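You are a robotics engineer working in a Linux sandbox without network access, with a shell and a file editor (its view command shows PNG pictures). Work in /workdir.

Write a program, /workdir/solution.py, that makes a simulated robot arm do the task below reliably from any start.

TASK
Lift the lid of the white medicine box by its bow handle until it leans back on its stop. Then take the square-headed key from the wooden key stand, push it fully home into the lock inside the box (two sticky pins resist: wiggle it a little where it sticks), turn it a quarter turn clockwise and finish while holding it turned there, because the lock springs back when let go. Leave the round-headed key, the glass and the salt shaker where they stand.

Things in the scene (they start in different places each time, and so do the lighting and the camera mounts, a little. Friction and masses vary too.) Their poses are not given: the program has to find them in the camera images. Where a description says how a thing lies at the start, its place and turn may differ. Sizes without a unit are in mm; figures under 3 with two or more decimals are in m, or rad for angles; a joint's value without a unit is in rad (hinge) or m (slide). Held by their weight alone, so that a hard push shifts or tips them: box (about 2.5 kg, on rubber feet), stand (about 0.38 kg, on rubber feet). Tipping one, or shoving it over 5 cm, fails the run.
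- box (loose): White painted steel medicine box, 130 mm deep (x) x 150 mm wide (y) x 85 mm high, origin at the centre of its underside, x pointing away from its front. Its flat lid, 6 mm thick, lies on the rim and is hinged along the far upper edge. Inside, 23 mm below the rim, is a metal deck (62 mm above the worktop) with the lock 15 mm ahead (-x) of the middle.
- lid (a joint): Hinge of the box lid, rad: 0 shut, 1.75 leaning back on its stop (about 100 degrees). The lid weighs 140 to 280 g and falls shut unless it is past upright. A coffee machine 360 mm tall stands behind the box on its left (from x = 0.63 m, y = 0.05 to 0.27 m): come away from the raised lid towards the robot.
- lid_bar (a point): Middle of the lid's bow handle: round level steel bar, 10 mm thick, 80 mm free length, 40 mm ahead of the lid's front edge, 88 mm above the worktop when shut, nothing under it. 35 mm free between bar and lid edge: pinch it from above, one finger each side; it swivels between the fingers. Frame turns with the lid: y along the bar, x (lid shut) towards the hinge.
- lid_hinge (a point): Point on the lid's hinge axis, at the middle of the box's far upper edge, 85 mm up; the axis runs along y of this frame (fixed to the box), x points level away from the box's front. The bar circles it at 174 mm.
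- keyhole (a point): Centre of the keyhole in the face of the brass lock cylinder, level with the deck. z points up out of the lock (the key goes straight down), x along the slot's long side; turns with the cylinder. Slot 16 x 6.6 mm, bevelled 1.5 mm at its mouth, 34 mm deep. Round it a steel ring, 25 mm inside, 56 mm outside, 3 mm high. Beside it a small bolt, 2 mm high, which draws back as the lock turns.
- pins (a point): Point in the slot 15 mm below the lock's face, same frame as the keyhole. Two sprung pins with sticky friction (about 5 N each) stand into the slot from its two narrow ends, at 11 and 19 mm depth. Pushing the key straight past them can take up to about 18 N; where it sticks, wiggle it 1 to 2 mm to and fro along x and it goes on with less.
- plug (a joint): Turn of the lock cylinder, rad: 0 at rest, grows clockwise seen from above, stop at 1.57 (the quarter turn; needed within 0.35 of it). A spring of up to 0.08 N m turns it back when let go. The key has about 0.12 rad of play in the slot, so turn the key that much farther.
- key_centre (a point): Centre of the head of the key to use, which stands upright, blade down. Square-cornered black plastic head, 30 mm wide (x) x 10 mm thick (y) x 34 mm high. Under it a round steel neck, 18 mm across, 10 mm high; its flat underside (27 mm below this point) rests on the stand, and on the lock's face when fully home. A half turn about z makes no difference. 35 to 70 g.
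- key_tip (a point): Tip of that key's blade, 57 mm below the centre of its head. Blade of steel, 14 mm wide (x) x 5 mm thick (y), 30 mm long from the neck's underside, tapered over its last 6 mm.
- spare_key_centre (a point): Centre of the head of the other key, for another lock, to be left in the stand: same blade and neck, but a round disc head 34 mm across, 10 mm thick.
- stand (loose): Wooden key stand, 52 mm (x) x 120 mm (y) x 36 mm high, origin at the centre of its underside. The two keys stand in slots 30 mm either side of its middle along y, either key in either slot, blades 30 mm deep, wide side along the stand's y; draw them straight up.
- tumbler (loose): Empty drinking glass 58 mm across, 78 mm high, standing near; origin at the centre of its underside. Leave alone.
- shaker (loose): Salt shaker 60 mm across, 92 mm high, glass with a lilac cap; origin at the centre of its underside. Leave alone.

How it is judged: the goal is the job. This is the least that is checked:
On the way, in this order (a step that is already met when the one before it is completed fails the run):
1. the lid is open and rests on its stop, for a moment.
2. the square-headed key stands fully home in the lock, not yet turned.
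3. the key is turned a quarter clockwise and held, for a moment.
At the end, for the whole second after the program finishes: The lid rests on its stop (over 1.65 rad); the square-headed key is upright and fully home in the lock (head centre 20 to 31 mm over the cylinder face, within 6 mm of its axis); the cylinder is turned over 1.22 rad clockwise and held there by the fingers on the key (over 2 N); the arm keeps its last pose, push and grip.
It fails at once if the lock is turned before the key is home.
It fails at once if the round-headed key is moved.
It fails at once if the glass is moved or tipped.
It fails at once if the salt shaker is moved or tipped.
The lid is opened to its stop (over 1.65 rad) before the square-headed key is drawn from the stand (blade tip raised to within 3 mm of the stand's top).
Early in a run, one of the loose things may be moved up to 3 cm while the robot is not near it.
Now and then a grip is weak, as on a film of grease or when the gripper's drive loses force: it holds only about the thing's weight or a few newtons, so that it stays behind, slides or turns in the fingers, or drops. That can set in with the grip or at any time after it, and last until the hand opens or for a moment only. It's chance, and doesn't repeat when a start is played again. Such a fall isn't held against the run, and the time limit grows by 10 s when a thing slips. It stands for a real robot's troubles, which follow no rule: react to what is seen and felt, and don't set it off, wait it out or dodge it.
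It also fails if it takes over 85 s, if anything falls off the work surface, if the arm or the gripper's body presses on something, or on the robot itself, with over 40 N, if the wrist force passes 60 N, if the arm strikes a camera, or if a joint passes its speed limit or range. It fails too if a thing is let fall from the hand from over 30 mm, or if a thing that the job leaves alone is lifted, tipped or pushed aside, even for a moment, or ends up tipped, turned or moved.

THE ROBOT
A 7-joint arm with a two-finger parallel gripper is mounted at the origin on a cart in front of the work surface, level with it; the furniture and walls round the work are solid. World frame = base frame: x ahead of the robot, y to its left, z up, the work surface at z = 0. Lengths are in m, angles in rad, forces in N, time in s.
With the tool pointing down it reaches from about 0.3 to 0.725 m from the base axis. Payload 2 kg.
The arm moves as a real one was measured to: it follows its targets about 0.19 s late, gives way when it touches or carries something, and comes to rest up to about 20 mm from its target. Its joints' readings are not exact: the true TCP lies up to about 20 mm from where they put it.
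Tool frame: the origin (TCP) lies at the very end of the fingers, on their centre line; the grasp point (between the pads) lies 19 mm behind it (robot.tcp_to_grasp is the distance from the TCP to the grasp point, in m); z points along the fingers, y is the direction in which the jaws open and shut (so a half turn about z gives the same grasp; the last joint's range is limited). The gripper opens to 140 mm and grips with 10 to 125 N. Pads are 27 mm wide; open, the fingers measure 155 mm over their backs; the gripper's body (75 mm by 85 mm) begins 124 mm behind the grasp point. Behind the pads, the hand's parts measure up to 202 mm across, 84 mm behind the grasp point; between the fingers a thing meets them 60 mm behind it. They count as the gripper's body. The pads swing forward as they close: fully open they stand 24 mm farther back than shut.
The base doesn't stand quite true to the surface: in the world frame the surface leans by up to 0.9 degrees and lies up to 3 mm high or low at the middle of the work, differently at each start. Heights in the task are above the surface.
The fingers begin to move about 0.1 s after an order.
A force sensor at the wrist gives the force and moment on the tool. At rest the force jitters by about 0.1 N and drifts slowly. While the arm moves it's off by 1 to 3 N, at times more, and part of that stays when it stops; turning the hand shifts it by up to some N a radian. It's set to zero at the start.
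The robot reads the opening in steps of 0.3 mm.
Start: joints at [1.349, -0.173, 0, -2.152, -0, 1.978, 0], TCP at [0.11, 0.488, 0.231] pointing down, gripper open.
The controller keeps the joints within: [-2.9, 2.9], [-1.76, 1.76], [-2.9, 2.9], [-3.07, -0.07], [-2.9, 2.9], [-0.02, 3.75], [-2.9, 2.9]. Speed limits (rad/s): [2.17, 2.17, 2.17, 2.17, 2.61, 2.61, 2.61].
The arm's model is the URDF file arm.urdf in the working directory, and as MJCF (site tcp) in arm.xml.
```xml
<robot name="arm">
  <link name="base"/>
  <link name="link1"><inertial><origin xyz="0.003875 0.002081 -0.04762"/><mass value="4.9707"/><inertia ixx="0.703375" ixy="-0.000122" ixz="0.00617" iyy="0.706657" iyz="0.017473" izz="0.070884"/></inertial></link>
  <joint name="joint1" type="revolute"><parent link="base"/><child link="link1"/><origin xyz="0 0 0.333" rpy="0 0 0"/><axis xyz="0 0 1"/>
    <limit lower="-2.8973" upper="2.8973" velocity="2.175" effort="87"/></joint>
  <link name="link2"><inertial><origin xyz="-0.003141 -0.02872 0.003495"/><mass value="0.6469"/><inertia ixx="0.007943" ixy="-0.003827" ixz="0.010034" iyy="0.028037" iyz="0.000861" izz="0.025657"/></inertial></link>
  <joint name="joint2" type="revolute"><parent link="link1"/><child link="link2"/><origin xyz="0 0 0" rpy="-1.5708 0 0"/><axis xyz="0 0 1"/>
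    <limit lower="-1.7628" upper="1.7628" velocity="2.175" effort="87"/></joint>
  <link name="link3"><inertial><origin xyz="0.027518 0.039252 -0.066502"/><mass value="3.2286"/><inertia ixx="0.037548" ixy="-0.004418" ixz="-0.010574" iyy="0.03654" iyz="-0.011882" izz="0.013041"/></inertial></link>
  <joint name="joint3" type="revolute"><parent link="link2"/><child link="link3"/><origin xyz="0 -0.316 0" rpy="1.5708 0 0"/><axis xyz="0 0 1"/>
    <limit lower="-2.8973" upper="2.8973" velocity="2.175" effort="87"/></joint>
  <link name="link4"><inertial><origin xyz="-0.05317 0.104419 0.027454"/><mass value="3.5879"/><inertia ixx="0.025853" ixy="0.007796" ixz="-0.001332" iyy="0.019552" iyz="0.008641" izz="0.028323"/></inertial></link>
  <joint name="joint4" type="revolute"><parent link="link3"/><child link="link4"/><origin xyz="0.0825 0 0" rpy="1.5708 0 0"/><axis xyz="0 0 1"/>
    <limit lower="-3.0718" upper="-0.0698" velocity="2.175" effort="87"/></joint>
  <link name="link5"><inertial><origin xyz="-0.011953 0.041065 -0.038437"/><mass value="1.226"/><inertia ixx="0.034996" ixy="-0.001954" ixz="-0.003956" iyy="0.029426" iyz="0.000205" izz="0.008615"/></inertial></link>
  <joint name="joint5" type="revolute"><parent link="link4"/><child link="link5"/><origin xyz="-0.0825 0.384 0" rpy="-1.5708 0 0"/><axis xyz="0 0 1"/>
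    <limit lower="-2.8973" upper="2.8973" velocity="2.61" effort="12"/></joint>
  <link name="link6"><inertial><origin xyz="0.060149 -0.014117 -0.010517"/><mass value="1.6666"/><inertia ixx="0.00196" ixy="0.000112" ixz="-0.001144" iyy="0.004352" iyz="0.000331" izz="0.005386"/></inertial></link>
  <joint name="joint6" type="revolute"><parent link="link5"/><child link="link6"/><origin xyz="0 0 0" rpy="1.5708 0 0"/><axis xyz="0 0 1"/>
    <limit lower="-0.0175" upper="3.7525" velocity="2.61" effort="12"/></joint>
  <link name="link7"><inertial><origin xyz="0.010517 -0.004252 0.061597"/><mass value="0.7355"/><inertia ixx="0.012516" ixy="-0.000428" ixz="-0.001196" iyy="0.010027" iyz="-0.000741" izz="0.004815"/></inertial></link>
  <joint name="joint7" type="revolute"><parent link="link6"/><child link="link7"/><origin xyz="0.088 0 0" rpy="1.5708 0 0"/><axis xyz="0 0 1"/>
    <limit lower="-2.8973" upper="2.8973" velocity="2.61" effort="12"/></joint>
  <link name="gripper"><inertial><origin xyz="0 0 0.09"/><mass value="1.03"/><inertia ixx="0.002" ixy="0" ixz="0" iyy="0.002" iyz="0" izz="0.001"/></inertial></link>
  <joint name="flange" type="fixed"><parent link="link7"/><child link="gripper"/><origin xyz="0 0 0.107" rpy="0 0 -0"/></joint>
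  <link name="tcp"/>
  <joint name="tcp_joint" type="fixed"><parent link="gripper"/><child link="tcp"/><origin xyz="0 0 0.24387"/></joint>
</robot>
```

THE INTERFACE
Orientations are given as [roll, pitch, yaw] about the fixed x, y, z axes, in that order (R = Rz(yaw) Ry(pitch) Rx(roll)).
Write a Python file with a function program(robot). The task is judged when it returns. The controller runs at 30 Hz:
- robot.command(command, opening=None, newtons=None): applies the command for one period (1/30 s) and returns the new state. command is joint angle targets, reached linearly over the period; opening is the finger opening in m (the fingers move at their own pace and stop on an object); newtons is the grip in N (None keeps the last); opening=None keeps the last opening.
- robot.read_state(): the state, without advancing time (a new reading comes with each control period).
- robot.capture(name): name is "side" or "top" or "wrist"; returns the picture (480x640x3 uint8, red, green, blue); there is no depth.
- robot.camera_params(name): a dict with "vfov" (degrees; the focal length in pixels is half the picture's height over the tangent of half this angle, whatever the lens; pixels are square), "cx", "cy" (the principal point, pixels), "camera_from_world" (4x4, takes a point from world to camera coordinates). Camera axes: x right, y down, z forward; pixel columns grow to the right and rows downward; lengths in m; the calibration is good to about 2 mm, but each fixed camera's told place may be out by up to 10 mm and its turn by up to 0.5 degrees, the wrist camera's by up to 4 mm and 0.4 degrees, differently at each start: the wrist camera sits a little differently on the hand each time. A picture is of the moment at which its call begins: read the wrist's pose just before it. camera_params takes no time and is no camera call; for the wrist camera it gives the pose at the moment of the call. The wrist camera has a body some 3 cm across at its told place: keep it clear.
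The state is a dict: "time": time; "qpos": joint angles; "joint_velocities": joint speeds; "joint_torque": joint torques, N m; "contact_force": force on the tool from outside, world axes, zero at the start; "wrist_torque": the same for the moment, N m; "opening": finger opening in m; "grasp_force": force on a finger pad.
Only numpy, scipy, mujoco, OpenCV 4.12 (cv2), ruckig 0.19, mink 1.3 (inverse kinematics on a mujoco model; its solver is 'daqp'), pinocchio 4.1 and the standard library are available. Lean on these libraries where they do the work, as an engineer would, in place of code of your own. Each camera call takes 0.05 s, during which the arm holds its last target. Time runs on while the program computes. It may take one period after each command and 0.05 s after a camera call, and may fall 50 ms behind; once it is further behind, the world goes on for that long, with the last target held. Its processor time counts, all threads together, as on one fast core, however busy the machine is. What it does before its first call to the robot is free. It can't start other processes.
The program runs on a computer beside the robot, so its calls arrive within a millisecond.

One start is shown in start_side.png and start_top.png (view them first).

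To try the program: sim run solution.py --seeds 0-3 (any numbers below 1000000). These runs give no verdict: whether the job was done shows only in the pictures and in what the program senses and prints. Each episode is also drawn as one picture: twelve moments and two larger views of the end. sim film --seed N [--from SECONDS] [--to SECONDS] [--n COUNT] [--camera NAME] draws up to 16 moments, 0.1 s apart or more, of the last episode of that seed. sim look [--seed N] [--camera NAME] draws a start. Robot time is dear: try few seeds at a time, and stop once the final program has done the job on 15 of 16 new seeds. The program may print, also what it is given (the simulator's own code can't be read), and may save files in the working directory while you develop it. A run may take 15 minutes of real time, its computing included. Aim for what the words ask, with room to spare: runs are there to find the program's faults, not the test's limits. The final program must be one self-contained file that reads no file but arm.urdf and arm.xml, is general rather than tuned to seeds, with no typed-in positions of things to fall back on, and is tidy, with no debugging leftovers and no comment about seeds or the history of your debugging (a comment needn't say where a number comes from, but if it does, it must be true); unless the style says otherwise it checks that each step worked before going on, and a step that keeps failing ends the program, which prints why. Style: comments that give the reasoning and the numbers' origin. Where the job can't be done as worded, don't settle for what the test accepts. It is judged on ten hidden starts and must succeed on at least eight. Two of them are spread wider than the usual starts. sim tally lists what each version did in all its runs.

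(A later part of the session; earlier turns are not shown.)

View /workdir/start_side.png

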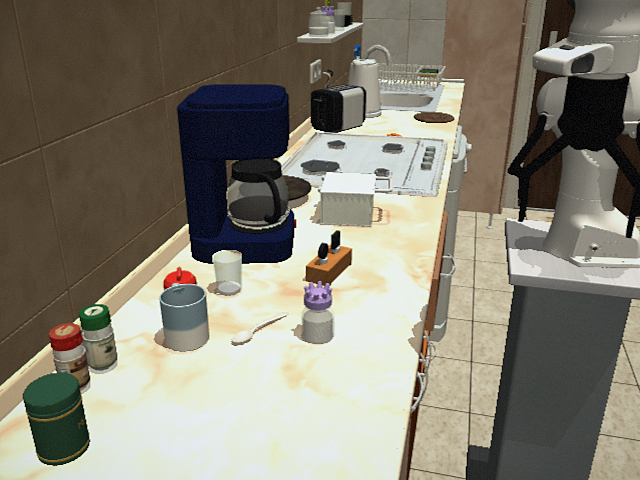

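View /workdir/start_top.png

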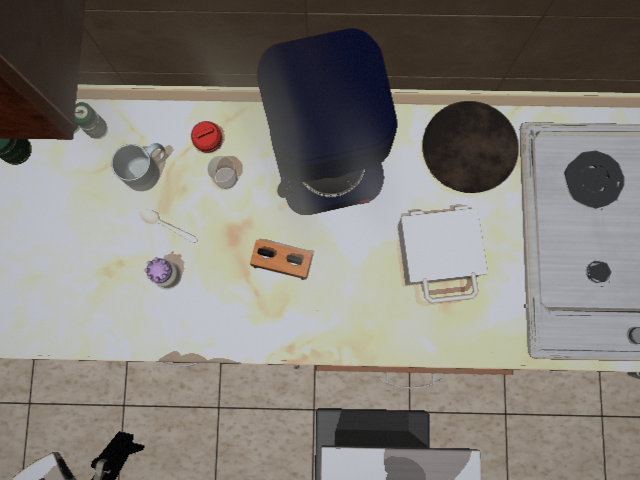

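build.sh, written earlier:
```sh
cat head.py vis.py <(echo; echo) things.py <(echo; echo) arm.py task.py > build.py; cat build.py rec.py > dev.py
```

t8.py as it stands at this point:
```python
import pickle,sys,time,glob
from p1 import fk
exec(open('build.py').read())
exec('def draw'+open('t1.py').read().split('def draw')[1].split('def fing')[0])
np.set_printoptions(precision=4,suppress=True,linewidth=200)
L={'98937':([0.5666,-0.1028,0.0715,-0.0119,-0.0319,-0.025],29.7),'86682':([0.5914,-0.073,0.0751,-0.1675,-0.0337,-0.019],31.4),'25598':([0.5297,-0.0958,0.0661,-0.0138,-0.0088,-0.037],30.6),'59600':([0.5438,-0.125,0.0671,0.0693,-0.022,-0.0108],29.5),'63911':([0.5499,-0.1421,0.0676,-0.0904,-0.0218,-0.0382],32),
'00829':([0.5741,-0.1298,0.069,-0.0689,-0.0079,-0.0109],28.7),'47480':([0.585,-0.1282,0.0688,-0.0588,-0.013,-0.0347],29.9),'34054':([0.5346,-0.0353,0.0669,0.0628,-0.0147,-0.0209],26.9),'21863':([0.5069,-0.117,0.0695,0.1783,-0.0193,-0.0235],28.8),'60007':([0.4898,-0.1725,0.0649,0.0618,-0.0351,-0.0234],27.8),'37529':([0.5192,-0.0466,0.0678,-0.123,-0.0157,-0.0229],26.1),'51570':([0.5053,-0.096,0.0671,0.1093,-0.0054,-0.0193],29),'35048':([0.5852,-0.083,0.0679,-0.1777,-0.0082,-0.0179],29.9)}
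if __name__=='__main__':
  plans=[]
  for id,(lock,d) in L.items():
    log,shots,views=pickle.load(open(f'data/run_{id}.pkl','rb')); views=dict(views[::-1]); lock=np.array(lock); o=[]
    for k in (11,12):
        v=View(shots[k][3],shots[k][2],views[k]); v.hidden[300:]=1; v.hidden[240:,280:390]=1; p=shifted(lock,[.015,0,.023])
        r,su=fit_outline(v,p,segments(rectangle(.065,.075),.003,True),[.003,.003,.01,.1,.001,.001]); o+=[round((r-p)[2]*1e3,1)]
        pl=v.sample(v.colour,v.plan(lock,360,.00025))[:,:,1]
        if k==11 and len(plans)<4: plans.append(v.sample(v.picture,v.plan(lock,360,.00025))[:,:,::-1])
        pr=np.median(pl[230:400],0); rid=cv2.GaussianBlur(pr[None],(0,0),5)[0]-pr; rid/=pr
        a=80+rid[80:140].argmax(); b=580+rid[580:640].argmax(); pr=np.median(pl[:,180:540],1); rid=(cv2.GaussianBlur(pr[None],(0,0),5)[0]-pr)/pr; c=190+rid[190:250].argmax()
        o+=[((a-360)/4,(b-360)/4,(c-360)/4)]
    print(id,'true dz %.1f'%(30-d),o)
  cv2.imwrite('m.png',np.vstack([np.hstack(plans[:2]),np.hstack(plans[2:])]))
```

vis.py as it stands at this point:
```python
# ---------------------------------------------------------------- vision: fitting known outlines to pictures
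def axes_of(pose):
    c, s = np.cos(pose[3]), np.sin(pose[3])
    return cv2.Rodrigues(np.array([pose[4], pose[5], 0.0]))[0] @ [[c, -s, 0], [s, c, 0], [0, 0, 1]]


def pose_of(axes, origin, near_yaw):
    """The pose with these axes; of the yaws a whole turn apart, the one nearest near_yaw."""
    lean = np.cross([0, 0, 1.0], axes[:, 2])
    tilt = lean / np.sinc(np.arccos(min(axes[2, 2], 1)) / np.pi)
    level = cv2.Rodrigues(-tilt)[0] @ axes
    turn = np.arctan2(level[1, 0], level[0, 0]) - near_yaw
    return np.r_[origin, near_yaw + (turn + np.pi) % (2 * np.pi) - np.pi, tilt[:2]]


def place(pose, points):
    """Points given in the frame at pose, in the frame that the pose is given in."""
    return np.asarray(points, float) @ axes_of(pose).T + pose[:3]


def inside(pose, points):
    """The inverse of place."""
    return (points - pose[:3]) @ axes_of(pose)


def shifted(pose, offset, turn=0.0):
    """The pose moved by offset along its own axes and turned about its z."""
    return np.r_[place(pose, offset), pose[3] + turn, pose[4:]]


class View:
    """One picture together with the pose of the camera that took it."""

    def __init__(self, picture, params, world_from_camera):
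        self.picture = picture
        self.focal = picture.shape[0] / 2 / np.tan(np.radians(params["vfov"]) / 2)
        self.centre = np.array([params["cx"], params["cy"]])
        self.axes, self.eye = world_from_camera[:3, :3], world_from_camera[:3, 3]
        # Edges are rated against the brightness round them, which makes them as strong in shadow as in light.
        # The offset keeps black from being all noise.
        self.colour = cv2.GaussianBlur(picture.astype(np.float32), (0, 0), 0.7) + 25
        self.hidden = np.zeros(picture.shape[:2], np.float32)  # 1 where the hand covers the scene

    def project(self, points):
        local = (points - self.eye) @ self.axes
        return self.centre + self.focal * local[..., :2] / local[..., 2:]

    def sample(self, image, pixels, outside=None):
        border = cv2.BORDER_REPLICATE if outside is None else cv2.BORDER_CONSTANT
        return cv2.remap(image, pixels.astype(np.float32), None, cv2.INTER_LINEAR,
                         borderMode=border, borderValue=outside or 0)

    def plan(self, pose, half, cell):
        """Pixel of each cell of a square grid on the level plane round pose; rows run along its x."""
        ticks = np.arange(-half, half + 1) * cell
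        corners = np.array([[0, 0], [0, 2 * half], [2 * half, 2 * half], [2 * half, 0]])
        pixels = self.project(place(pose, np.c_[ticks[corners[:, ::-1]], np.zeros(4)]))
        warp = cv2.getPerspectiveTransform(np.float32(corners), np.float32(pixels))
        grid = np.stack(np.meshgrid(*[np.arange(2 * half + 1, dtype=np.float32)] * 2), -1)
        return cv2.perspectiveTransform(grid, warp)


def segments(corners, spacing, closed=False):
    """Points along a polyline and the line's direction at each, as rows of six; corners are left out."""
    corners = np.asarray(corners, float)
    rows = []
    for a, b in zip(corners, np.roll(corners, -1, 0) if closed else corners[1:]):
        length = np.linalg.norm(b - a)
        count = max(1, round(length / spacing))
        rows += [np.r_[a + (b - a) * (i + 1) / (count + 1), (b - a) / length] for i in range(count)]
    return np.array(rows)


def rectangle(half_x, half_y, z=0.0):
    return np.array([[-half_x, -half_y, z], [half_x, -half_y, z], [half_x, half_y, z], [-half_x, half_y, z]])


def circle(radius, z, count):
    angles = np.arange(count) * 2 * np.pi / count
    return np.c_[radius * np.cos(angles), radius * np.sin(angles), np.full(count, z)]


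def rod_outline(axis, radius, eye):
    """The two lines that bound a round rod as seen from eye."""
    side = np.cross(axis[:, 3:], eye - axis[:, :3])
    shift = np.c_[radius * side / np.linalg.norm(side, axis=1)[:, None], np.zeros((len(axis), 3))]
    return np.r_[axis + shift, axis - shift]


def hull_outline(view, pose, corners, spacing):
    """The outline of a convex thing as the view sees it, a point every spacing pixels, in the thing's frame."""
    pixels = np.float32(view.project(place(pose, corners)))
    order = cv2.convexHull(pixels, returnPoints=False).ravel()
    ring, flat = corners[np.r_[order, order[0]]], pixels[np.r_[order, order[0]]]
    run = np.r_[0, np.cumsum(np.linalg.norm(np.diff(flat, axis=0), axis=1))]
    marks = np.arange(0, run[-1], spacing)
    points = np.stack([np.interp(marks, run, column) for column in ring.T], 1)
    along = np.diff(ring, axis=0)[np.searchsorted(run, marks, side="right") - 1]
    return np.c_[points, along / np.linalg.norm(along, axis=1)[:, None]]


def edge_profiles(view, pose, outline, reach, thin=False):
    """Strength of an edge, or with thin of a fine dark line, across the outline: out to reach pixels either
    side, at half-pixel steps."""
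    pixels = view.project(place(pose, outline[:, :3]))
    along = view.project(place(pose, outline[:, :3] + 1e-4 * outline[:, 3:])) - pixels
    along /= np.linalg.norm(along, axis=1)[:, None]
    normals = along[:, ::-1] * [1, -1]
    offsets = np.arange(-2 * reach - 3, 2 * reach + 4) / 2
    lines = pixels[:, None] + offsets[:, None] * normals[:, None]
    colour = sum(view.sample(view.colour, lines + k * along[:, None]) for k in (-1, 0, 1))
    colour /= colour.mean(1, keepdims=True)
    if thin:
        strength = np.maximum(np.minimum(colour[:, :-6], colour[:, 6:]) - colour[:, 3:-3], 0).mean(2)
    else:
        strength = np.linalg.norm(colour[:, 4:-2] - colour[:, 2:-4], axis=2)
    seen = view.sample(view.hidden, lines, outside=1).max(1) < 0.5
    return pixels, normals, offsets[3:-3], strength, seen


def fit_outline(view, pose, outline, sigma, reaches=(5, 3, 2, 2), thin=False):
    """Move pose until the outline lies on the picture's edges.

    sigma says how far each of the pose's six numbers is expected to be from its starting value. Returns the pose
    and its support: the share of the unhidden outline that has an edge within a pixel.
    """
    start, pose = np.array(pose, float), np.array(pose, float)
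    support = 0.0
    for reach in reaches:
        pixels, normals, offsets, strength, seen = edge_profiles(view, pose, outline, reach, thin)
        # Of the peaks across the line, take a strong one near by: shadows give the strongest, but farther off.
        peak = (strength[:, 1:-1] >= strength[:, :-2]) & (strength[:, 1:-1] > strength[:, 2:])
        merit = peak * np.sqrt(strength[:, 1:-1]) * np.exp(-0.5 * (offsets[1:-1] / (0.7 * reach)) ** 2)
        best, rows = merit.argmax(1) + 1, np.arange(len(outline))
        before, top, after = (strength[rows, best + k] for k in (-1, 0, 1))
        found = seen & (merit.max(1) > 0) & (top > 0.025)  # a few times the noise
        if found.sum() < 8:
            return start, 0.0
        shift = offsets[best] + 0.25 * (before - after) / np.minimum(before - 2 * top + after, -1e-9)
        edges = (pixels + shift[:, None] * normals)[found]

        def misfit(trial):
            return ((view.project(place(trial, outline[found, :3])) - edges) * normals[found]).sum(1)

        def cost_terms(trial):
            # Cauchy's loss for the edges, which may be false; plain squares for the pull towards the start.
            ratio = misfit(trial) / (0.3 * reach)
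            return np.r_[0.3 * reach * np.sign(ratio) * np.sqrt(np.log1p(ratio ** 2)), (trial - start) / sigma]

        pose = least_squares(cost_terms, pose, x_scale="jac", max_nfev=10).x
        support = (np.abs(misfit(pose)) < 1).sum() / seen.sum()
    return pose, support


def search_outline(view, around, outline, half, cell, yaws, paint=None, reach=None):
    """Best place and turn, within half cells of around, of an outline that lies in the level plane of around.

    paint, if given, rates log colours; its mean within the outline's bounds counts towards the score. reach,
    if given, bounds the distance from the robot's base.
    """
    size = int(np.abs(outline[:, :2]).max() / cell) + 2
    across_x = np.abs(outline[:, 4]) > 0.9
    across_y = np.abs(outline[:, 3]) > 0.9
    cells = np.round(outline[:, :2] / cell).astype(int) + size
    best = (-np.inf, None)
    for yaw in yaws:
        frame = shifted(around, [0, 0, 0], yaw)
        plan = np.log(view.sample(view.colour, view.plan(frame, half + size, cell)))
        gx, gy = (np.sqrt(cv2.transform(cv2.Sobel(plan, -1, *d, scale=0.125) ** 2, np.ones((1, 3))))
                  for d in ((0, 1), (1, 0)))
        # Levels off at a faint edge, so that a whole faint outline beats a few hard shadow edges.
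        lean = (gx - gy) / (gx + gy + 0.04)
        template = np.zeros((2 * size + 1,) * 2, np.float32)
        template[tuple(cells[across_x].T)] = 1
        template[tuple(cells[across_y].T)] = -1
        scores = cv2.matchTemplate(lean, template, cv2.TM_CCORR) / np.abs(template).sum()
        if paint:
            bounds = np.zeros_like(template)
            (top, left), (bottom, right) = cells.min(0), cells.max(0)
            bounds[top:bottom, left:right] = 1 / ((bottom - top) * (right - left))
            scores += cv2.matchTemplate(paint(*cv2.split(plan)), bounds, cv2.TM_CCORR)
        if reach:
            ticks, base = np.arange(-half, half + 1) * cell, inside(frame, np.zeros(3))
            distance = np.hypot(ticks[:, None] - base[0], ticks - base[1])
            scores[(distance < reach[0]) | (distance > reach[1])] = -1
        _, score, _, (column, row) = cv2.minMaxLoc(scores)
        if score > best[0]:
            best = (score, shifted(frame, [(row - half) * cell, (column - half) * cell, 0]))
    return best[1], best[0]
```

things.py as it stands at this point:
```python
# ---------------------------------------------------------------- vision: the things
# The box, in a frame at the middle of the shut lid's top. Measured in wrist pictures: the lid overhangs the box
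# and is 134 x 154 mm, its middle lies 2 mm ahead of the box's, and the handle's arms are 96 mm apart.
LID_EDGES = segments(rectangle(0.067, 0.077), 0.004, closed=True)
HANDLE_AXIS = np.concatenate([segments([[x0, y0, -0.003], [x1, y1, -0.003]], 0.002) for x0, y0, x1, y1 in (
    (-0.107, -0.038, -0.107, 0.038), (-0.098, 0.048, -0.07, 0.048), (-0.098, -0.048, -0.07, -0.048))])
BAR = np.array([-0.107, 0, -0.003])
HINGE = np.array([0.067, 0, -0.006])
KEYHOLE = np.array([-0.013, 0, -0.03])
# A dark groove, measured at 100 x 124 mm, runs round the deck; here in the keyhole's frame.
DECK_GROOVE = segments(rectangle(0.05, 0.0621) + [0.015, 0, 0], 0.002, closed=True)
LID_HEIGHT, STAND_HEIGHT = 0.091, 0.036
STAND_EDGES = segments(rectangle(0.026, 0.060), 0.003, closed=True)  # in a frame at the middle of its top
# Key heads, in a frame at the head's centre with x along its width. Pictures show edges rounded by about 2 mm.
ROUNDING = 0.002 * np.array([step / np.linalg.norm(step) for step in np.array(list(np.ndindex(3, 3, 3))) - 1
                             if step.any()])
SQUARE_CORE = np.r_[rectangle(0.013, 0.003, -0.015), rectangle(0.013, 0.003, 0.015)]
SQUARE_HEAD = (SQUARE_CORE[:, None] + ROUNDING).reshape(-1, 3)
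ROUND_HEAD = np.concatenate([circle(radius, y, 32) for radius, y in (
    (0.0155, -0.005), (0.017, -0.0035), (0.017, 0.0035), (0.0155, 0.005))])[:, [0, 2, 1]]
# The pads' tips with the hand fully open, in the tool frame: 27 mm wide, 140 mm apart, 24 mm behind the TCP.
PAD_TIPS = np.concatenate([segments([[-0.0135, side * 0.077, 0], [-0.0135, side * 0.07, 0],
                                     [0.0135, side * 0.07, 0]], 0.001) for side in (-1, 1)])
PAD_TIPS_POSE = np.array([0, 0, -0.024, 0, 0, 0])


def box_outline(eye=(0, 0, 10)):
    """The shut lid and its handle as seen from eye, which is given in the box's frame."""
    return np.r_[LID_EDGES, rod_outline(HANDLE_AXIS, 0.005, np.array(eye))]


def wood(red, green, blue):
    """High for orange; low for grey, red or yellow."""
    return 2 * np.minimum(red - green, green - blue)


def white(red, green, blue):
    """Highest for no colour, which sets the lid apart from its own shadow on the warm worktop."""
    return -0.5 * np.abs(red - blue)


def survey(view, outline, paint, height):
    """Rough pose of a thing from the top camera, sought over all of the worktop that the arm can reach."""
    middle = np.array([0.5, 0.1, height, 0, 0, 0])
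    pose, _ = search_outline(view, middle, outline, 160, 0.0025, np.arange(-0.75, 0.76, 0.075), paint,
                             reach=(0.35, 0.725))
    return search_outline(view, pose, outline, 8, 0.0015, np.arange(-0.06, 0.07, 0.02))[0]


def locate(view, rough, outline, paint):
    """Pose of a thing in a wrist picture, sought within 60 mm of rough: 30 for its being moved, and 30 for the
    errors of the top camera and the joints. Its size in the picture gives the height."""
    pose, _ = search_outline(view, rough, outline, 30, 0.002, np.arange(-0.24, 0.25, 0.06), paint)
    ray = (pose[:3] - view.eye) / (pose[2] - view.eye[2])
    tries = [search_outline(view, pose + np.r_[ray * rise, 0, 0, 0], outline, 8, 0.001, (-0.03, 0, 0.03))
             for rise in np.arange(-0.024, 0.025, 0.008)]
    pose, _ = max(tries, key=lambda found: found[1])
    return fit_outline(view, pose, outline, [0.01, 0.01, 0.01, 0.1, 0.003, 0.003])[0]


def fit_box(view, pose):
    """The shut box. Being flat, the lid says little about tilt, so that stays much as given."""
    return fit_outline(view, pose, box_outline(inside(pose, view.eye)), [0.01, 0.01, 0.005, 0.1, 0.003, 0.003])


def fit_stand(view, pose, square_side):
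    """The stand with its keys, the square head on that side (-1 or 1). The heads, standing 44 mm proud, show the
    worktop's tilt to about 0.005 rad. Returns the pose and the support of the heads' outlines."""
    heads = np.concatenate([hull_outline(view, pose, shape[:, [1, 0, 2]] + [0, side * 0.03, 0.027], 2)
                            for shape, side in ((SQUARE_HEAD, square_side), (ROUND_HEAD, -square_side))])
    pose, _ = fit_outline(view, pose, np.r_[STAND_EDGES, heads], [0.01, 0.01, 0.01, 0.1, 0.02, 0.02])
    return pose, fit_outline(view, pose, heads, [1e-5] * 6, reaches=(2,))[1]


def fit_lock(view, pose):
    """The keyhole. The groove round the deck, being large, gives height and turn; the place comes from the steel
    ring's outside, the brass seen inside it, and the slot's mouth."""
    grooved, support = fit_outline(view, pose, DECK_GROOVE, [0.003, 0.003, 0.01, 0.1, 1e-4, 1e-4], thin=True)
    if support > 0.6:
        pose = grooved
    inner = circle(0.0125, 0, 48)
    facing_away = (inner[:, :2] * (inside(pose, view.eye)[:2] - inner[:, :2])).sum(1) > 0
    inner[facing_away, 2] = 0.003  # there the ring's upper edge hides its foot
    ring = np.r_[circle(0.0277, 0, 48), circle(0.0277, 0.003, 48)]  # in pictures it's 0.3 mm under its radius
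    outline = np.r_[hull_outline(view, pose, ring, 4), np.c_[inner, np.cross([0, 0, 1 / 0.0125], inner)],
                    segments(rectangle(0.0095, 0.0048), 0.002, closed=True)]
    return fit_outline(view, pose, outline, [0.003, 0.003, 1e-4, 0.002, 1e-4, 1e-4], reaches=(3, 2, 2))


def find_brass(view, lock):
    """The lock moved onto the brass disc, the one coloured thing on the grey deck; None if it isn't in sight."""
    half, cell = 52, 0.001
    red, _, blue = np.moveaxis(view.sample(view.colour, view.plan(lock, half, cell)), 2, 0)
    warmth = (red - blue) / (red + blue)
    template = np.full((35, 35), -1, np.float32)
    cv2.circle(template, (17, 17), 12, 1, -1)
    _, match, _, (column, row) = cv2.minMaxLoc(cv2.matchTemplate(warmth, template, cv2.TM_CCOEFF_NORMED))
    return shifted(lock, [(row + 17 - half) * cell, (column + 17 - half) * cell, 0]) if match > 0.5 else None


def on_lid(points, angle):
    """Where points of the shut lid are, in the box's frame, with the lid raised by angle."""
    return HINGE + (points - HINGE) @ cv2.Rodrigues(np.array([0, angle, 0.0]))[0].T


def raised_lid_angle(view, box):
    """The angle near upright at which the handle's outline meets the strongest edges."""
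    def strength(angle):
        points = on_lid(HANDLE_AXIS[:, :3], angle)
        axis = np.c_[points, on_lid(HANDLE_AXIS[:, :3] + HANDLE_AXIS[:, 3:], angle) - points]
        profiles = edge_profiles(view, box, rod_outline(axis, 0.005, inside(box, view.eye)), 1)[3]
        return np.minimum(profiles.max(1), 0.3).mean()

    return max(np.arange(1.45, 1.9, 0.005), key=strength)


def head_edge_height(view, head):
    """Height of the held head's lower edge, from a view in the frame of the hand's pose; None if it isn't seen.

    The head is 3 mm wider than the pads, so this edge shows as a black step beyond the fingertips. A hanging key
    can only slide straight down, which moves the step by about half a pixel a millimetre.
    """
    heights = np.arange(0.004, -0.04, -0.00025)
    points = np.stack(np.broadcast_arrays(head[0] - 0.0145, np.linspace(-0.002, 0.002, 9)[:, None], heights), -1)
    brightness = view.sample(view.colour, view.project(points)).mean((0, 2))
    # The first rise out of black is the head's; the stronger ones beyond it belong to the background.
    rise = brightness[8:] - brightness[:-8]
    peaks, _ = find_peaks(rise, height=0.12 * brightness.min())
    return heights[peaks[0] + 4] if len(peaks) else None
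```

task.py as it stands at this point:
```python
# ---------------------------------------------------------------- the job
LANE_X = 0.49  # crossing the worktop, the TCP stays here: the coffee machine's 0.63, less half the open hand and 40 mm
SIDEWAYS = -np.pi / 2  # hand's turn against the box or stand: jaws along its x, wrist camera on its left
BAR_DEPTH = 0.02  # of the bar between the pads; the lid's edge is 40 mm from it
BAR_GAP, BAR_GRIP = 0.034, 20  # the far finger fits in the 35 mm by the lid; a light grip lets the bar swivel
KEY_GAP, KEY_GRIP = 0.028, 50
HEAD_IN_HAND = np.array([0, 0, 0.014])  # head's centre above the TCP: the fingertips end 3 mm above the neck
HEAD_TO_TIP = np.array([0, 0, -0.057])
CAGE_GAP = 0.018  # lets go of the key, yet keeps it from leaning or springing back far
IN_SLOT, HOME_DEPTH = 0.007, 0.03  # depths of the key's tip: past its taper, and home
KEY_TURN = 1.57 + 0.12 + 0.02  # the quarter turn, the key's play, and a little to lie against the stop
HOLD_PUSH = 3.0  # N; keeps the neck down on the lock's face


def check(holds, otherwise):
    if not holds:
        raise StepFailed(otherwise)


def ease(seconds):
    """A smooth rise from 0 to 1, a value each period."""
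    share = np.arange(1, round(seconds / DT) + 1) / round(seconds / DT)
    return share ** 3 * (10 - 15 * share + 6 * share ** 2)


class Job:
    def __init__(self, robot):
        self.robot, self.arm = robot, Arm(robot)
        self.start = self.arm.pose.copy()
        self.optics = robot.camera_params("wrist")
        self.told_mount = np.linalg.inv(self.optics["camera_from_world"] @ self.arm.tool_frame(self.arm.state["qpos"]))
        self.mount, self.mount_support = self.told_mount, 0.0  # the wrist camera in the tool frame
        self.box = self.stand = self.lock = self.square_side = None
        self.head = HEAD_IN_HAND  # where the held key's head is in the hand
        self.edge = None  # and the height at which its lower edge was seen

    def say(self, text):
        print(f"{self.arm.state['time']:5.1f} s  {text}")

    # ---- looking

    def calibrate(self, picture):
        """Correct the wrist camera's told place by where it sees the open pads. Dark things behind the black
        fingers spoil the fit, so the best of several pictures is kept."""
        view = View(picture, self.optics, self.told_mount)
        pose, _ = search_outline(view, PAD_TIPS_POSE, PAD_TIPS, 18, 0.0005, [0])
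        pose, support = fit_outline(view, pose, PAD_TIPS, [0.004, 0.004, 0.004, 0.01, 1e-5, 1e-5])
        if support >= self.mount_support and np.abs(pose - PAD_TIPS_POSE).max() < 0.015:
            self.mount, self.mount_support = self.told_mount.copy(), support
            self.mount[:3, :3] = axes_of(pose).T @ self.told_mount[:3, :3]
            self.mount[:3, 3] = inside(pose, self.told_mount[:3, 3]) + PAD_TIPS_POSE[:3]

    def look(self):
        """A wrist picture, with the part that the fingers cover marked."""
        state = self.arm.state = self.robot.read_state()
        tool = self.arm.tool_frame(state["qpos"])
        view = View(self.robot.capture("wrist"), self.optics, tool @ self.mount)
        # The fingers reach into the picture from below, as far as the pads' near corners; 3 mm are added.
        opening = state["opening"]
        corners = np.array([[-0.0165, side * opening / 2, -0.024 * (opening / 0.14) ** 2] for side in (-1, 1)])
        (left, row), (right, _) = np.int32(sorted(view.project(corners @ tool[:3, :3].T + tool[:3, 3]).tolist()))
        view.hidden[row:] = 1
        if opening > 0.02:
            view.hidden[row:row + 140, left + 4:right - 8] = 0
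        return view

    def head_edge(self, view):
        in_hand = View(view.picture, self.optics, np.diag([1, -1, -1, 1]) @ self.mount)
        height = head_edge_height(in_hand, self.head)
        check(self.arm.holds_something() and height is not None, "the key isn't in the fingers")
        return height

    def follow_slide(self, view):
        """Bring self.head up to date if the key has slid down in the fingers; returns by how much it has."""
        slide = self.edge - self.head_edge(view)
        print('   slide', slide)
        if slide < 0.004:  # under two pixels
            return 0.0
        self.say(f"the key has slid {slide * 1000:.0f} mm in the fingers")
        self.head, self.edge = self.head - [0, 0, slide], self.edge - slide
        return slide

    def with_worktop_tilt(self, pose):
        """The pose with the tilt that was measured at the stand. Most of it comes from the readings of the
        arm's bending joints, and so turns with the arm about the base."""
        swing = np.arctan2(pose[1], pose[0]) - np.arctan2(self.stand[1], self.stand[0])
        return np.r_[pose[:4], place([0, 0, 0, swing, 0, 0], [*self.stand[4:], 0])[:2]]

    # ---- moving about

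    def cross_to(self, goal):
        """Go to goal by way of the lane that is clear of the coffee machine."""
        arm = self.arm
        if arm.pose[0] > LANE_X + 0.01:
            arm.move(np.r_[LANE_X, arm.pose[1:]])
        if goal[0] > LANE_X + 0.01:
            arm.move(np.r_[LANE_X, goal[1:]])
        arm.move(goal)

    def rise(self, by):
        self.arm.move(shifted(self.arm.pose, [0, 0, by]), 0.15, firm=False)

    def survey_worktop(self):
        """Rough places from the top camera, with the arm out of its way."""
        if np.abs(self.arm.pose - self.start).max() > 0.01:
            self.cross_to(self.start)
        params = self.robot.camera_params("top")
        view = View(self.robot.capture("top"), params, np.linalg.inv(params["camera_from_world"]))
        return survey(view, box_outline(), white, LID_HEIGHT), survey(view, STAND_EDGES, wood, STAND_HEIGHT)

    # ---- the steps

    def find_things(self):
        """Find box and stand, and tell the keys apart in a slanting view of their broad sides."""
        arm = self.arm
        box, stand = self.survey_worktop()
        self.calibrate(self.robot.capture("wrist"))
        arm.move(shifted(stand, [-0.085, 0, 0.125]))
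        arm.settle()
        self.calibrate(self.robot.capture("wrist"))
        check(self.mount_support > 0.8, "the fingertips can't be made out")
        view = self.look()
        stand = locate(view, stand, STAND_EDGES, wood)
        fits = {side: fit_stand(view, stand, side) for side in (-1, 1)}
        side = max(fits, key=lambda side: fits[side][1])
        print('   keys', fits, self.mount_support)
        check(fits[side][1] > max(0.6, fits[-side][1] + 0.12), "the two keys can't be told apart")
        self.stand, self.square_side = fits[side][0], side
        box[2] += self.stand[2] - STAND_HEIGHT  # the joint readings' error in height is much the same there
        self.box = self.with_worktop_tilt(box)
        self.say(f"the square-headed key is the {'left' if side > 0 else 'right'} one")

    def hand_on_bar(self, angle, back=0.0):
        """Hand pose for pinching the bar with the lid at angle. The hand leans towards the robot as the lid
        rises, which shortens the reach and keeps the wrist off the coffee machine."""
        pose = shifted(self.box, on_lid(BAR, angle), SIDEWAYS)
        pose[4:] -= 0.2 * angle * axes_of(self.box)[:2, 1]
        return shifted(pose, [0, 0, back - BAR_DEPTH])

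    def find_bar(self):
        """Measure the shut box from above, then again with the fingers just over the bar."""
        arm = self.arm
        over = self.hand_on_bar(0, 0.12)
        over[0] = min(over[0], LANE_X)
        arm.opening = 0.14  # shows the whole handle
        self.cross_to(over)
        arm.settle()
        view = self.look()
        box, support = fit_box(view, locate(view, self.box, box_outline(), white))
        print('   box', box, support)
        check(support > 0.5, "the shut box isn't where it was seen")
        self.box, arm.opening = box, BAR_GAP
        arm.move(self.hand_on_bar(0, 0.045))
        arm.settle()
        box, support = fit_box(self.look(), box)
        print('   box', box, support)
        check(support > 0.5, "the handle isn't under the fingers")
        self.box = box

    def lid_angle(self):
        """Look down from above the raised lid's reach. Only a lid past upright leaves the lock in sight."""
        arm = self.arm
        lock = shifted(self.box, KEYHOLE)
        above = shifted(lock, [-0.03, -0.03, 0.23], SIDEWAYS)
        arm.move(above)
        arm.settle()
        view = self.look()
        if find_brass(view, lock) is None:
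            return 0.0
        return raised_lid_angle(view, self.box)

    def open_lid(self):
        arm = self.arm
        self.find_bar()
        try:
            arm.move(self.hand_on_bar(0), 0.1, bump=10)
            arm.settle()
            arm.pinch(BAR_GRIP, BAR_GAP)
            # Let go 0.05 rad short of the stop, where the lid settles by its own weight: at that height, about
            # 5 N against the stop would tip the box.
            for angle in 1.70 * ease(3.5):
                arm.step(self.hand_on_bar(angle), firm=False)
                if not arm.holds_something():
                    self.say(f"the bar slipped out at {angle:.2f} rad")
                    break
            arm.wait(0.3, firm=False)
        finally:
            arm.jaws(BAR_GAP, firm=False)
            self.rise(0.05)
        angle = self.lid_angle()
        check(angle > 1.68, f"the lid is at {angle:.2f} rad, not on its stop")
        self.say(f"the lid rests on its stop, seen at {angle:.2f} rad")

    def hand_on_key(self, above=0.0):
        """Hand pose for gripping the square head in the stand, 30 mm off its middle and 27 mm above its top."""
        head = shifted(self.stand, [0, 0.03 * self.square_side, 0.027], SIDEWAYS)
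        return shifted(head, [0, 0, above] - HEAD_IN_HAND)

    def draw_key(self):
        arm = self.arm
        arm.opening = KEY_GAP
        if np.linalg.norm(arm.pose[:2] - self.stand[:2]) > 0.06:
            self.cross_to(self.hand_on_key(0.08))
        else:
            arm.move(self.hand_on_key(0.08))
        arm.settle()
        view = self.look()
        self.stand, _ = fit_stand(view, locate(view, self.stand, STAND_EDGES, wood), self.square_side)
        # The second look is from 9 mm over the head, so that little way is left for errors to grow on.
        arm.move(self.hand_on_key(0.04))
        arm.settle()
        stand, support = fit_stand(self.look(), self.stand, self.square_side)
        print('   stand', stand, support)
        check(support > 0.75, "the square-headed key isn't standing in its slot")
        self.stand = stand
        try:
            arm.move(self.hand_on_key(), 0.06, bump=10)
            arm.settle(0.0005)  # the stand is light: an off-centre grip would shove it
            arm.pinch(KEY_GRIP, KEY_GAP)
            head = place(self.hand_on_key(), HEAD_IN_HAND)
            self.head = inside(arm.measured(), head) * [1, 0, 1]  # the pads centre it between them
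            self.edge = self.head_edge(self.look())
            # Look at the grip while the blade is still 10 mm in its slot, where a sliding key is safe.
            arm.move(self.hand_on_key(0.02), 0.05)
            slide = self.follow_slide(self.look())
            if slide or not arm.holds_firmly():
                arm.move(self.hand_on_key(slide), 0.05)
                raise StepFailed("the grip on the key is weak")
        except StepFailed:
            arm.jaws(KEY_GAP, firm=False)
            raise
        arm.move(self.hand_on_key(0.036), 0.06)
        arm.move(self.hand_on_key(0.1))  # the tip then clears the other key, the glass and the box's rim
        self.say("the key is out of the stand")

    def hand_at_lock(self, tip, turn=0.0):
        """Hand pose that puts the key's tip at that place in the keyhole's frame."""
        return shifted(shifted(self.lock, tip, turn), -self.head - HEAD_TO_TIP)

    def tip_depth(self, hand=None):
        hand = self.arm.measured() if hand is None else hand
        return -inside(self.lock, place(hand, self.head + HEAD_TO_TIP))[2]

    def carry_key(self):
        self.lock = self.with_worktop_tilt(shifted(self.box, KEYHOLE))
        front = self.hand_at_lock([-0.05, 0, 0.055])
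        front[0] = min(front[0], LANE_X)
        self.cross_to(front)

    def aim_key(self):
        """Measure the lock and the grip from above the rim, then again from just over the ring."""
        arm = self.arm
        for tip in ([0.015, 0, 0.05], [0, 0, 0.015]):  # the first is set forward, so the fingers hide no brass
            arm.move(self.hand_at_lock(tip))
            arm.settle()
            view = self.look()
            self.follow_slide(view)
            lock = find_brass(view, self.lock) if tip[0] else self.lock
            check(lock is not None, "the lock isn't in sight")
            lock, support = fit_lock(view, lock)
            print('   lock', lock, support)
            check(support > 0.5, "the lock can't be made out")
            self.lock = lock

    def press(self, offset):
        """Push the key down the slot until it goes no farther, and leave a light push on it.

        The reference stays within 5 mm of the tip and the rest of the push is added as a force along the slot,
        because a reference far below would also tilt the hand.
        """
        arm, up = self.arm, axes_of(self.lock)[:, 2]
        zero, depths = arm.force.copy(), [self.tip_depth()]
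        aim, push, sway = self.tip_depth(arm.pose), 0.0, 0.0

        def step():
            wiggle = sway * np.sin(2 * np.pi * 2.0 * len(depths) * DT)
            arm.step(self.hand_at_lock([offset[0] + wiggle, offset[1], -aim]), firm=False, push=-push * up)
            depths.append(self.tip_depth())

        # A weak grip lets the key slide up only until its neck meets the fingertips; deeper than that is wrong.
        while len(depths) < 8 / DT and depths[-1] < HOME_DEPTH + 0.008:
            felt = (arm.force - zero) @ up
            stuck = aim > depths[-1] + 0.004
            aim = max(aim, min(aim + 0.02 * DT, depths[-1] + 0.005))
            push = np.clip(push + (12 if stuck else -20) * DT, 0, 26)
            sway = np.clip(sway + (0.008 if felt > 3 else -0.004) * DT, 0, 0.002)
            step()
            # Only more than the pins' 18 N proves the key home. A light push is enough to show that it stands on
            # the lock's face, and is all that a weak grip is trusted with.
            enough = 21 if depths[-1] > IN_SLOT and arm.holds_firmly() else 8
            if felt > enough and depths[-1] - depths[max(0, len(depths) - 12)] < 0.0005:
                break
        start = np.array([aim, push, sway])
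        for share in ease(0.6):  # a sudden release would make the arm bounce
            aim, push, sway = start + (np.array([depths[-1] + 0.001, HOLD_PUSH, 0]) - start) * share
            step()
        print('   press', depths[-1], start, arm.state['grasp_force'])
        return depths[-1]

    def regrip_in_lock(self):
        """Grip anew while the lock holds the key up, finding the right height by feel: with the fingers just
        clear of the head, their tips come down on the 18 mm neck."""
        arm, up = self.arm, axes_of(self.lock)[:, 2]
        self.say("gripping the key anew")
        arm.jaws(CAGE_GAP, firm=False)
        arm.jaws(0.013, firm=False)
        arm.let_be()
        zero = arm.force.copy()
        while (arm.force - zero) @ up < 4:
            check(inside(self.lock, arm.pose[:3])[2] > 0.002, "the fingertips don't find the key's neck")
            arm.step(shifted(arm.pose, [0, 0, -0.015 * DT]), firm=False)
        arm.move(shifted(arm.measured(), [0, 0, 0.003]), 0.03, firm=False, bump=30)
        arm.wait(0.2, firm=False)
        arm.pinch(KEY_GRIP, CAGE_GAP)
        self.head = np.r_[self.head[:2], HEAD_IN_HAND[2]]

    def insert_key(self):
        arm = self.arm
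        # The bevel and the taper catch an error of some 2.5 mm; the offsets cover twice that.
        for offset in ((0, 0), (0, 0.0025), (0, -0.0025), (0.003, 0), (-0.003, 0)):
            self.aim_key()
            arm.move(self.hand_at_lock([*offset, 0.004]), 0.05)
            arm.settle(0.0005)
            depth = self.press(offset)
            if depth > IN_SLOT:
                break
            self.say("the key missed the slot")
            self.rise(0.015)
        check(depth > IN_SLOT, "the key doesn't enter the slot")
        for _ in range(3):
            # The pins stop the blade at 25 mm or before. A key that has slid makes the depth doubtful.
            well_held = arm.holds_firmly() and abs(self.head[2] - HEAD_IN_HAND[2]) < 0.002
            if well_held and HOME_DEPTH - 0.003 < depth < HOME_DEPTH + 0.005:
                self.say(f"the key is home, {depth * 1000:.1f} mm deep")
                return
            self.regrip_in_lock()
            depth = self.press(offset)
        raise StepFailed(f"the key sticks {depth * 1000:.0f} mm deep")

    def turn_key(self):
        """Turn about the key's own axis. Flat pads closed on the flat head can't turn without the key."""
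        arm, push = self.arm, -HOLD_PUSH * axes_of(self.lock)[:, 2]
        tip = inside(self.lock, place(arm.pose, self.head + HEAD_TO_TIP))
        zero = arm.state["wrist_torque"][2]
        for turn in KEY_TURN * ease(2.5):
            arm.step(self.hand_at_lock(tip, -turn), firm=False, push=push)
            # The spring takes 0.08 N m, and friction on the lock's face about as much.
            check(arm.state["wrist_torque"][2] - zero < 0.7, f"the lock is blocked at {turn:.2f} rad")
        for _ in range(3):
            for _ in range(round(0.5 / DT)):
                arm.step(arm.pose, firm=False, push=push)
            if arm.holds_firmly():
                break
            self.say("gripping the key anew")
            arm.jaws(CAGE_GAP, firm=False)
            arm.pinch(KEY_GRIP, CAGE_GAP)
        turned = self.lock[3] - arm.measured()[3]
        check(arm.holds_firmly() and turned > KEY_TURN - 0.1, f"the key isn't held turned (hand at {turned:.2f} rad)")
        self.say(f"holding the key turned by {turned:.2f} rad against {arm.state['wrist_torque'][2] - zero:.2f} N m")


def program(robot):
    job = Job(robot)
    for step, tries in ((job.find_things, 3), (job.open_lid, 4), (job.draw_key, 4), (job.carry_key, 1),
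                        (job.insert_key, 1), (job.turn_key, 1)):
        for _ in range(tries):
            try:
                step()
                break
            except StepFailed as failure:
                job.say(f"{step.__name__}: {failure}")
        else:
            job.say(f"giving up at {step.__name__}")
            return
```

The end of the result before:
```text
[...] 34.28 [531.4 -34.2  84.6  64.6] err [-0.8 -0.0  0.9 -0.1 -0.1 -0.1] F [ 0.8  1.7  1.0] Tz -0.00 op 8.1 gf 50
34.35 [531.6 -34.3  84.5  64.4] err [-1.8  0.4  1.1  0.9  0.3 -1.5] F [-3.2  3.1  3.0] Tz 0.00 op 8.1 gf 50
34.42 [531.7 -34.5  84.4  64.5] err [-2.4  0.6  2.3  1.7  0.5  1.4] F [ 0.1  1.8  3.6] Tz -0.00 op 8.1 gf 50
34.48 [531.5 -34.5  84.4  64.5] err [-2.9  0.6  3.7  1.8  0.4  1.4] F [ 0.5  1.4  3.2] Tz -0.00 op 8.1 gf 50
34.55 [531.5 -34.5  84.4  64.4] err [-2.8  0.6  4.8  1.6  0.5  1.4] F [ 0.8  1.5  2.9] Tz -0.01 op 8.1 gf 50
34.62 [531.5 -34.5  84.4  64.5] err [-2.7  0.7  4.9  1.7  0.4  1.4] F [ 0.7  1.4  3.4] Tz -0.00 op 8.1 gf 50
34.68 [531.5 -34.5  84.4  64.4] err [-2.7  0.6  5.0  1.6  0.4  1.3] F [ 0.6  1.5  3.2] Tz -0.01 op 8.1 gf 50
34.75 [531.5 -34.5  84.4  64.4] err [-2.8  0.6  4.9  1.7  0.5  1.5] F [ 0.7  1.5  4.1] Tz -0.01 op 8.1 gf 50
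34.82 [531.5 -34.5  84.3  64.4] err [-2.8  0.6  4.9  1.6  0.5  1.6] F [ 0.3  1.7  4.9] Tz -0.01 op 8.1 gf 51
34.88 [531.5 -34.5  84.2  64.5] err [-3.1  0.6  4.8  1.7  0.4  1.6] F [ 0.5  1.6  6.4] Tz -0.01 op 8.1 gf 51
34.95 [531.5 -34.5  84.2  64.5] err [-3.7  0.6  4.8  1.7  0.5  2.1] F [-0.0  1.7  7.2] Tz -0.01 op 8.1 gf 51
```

```bash
cd /workdir; cat > t10.py <<'E'
exec(open('t8.py').read().split("if __name__")[0])
ims=[]
for id,(lock,d) in L.items():
    log,shots,views=pickle.load(open(f'data/run_{id}.pkl','rb')); views=dict(views[::-1]); lock=np.array(lock); o=[]; p=shifted(lock,-KEYHOLE); true=p+[0,0,(30-d)/1e3,0,0,0]
    for k in (4,5):
        v=View(shots[k][3],shots[k][2],views[k]); v.hidden[250:]=1
        if k==4: v.hidden[250:390,205:478]=0; p=locate(v,p,box_outline(),white)
        else: v.hidden[250:390,310:365]=0
        p,su=fit_box(v,p); o+=[((p-true)[:4]*1e3).round(1),round(su,2)]
        if id=='34054': ims.append(draw(v,p,box_outline(inside(p,v.eye)),(390,200),90,4))
    print(id,*o)
cv2.imwrite('m.png',np.hstack(ims))
E
python t10.py
```

View /workdir/m.png

```text
98937 [-0.  -3.2 -1.3 -2.6] 0.98 [-1.2 -1.3 -0.2 -4.4] 0.91
86682 [ 0.1 -1.9  1.6 -3.8] 0.86 [-1.  -0.6  0.6 -4.1] 0.97
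25598 [ 0.6 -0.8  2.  -3.6] 0.87 [-0.2 -0.8  0.4 -3.7] 0.8
59600 [-0.7 -2.7 -0.2 -0.8] 0.94 [-1.2 -1.5 -1.1 -7.3] 0.93
63911 [ 1.3 -2.7  2.7 -0.7] 0.86 [-0.1 -1.5  2.  -0.5] 0.9
00829 [-0.  -1.8 -0.4  2.8] 0.7 [-0.7 -0.9 -1.4 -4.6] 0.9
47480 [ 1.3 -2.1  0.2  3.1] 0.83 [-0.1 -1.3 -0.4  0.6] 0.92
34054 [ 2.5 -3.9 -4.1  2.8] 0.72 [ 0.6 -2.  -2.9 -0.8] 0.57
21863 [ 1.8 -3.  -3.6 -8.7] 0.87 [ 0.1 -1.3 -1.3 -6.1] 0.83
60007 [-0.4 -3.2 -2.6 -5.7] 0.94 [-1.3 -1.7 -1.4 -4.1] 0.9
37529 [ 0.5 -1.1 -4.3  0.1] 0.78 [-0.9 -0.7 -4.  -7.2] 0.89
51570 [ 0.5 -1.4 -0.4 -1.6] 0.91 [-0.3 -0.9 -1.3 -1.6] 0.96
35048 [ 0.7 -3.3 -0.4 -8. ] 0.87 [-0.7 -0.8 -0.  -6.7] 0.89
```

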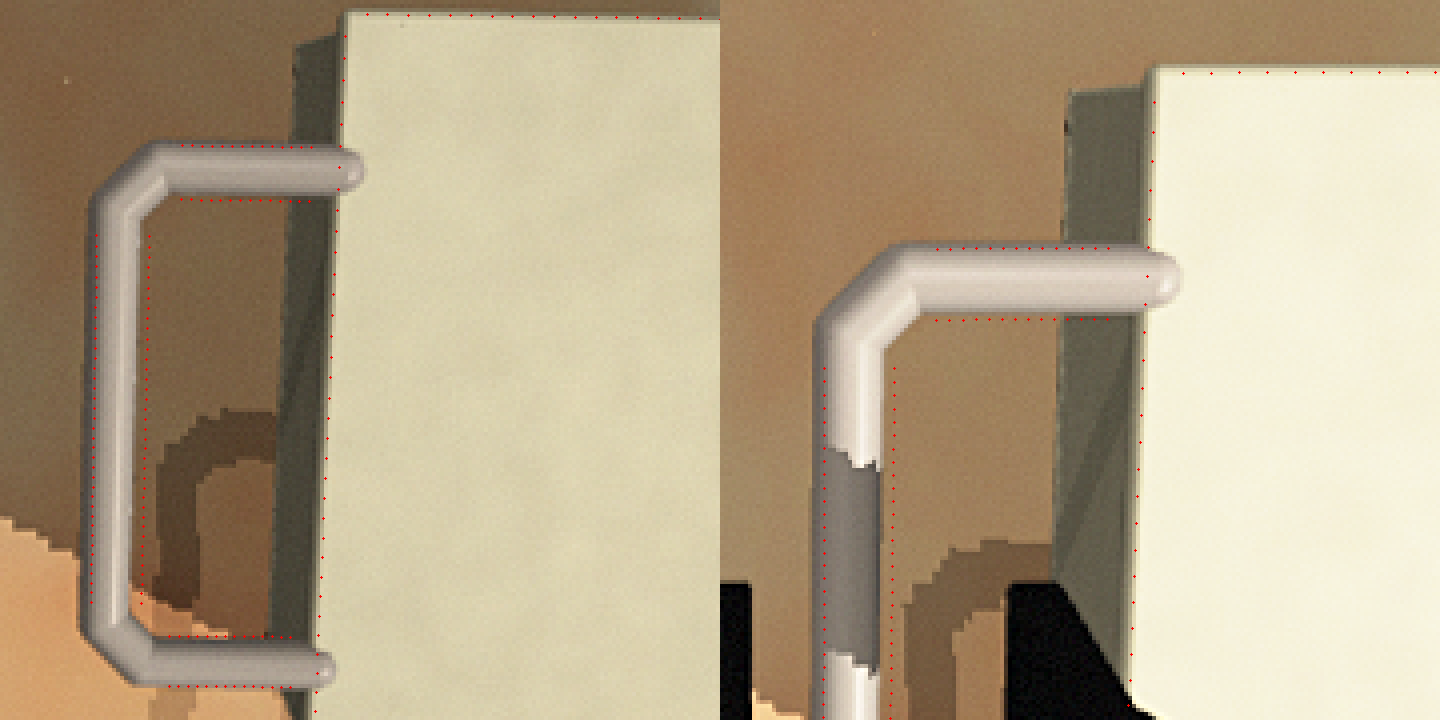

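```bash
cd /workdir; python - <<'E'
s=open('vis.py').read()
s=s.replace("reaches=(5, 3, 2, 2), thin=False):","reaches=(5, 3, 2, 2), thin=False, slack=1):").replace("misfit(pose)) < 1)","misfit(pose)) < slack)").replace("has an edge within a pixel.","has an edge within slack pixels.")
open('vis.py','w').write(s)
s=open('things.py').read()
s=s.replace('''so that stays much as given."""
    return fit_outline(view, pose, box_outline(inside(pose, view.eye)), [0.01, 0.01, 0.005, 0.1, 0.003, 0.003])''','''so that stays much as given. Its edges are
    rounded, and where they show depends on the light."""
    outline = box_outline(inside(pose, view.eye))
    return fit_outline(view, pose, outline, [0.01, 0.01, 0.005, 0.1, 0.003, 0.003], reaches=(5, 4, 3), slack=2.5)''')
open('things.py','w').write(s)
s=open('task.py').read()
s=s.replace('''        arm.move(shifted(arm.measured(), [0, 0, 0.003]), 0.03, firm=False, bump=30)
        arm.wait(0.2, firm=False)
        arm.pinch(KEY_GRIP, CAGE_GAP)
        self.head = np.r_[self.head[:2], HEAD_IN_HAND[2]]
''','''        on_neck = arm.measured()
        arm.move(shifted(on_neck, [0, 0, 0.002]), 0.03, firm=False)
        arm.pinch(KEY_GRIP, CAGE_GAP)
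        head = place(on_neck, [0, 0, 0.0165])  # half the head's height, less the 0.5 mm at which the pads touch
        self.head = np.r_[self.head[:2], inside(arm.measured(), head)[2]]
''')
s=s.replace("abs(self.head[2] - HEAD_IN_HAND[2]) < 0.002","self.head[2] > HEAD_IN_HAND[2] - 0.0035")
s=s.replace("if felt > enough and depths[-1] - depths[max(0, len(depths) - 12)] < 0.0005:","if felt > enough and len(depths) > 12 and depths[-1] - depths[-12] < 0.0005:")
open('task.py','w').write(s)
E
bash build.sh; python t10.py | awk '{print $NF}' | tr '\n' ' '
cat > rr.sh <<'E'
sim run ${2:-dev.py} --seeds $1 > out.txt; cat out.txt >> all.txt
grep -v "drawn, pic\|printed:\|   keys\|   lock\|   stand\|   box\|square-headed key is the\|slide -\?0.0$\|slide -\?0.00[012]\|out of the stand" out.txt | sed 's/peaks.*: {/{/; s/, [0-9.]* s of it.*//' | cut -c1-170
E
bash rr.sh 141,200-206
```

```text
0.99 0.99 0.95 0.99 0.99 0.97 1.0 0.87 0.99 0.97 0.99 0.99 0.99 seed 141: ran (36.13 s
  {'wrist_N': 22.76, 'joint_speed': 0.62}
    id 34054
     13.7 s  the lid rests on its stop, seen at 1.76 rad
       press 0.030210146232159098 [ 0.0359 20.4     0.002 ] 49.84704673290253
     31.8 s  the key is home, 30.2 mm deep
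     34.8 s  holding the key turned by 1.71 rad against 0.01 N m
seed 200: ran (38.91 s
  {'wrist_N': 24.41, 'joint_speed': 0.63}
    id 48410
     13.7 s  the lid rests on its stop, seen at 1.77 rad
       slide 0.004500000000000004
     23.5 s  the key has slid 5 mm in the fingers
       press 0.030296158860353955 [ 0.0359 18.9333  0.002 ] 56.207032799720764
     29.5 s  gripping the key anew
       press 0.029547790135174747 [ 0.0353 21.6     0.002 ] 50.28009474277496
     34.6 s  the key is home, 29.5 mm deep
     37.6 s  holding the key turned by 1.71 rad against 0.09 N m
seed 201: ran (38.79 s
  {'wrist_N': 24.31, 'joint_speed': 0.63}
    id 98255
     13.4 s  the lid rests on its stop, seen at 1.77 rad
       slide 0.004500000000000004
     24.1 s  the key has slid 5 mm in the fingers
       press 0.034985788458819396 [ 0.0407 20.5333  0.002 ] 49.69254970550537
     29.5 s  gripping the key anew
       press 0.03252156583058885 [ 0.0383 21.6     0.002 ] 55.86728955212038
     34.5 s  the key is home, 32.5 mm deep
     37.5 s  holding the key turned by 1.71 rad against 0.08 N m
seed 202: ran (33.87 s
  {'wrist_N': 20.47, 'joint_speed': 0.62}
    id 11328
     13.5 s  the lid rests on its stop, seen at 1.77 rad
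       press 0.030704796732153216 [ 0.0363 20.      0.002 ] 50.03228724002838
     29.6 s  the key is home, 30.7 mm deep
     32.6 s  holding the key turned by 1.71 rad against 0.09 N m
seed 203: ran (34.45 s
  {'wrist_N': 22.41, 'joint_speed': 0.63}
    id 49734
     13.4 s  the lid rests on its stop, seen at 1.76 rad
       press 0.029995228162901472 [ 0.0356 18.      0.002 ] 50.74150621891022
     30.1 s  the key is home, 30.0 mm deep
     33.1 s  holding the key turned by 1.71 rad against 0.11 N m
seed 204: ran (43.36 s
  {'wrist_N': 24.34, 'joint_speed': 0.63}
    id 65318
     13.6 s  the lid rests on its stop, seen at 1.76 rad
       slide 0.004750000000000004
     25.2 s  the key has slid 5 mm in the fingers
       press 0.034779732256186156 [ 0.0405 18.5333  0.002 ] 50.29497563838959
     30.7 s  gripping the key anew
       press 0.031926822153795185 [0.0372 8.     0.002 ] 2.641864893666934
     34.4 s  gripping the key anew
       press 0.029811943859230836 [ 0.0357 21.2     0.002 ] 50.004040002822876
     39.1 s  the key is home, 29.8 mm deep
     42.1 s  holding the key turned by 1.71 rad against 0.13 N m
seed 205: ran (33.79 s
  {'wrist_N': 21.96, 'joint_speed': 0.63}
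    id 98276
     13.7 s  the lid rests on its stop, seen at 1.76 rad
       press 0.030163957505985203 [ 0.0358 19.3333  0.002 ] 49.79543745517731
     29.5 s  the key is home, 30.2 mm deep
     32.5 s  holding the key turned by 1.71 rad against 0.09 N m
seed 206: ran (36.6 s
  {'wrist_N': 22.27, 'joint_speed': 0.63}
    id 06822
     14.1 s  the lid rests on its stop, seen at 1.76 rad
       press 0.030174402276760406 [ 0.0359 19.4667  0.002 ] 50.40609955787659
     32.3 s  the key is home, 30.2 mm deep
     35.3 s  holding the key turned by 1.71 rad against 0.09 N m
8 run
```

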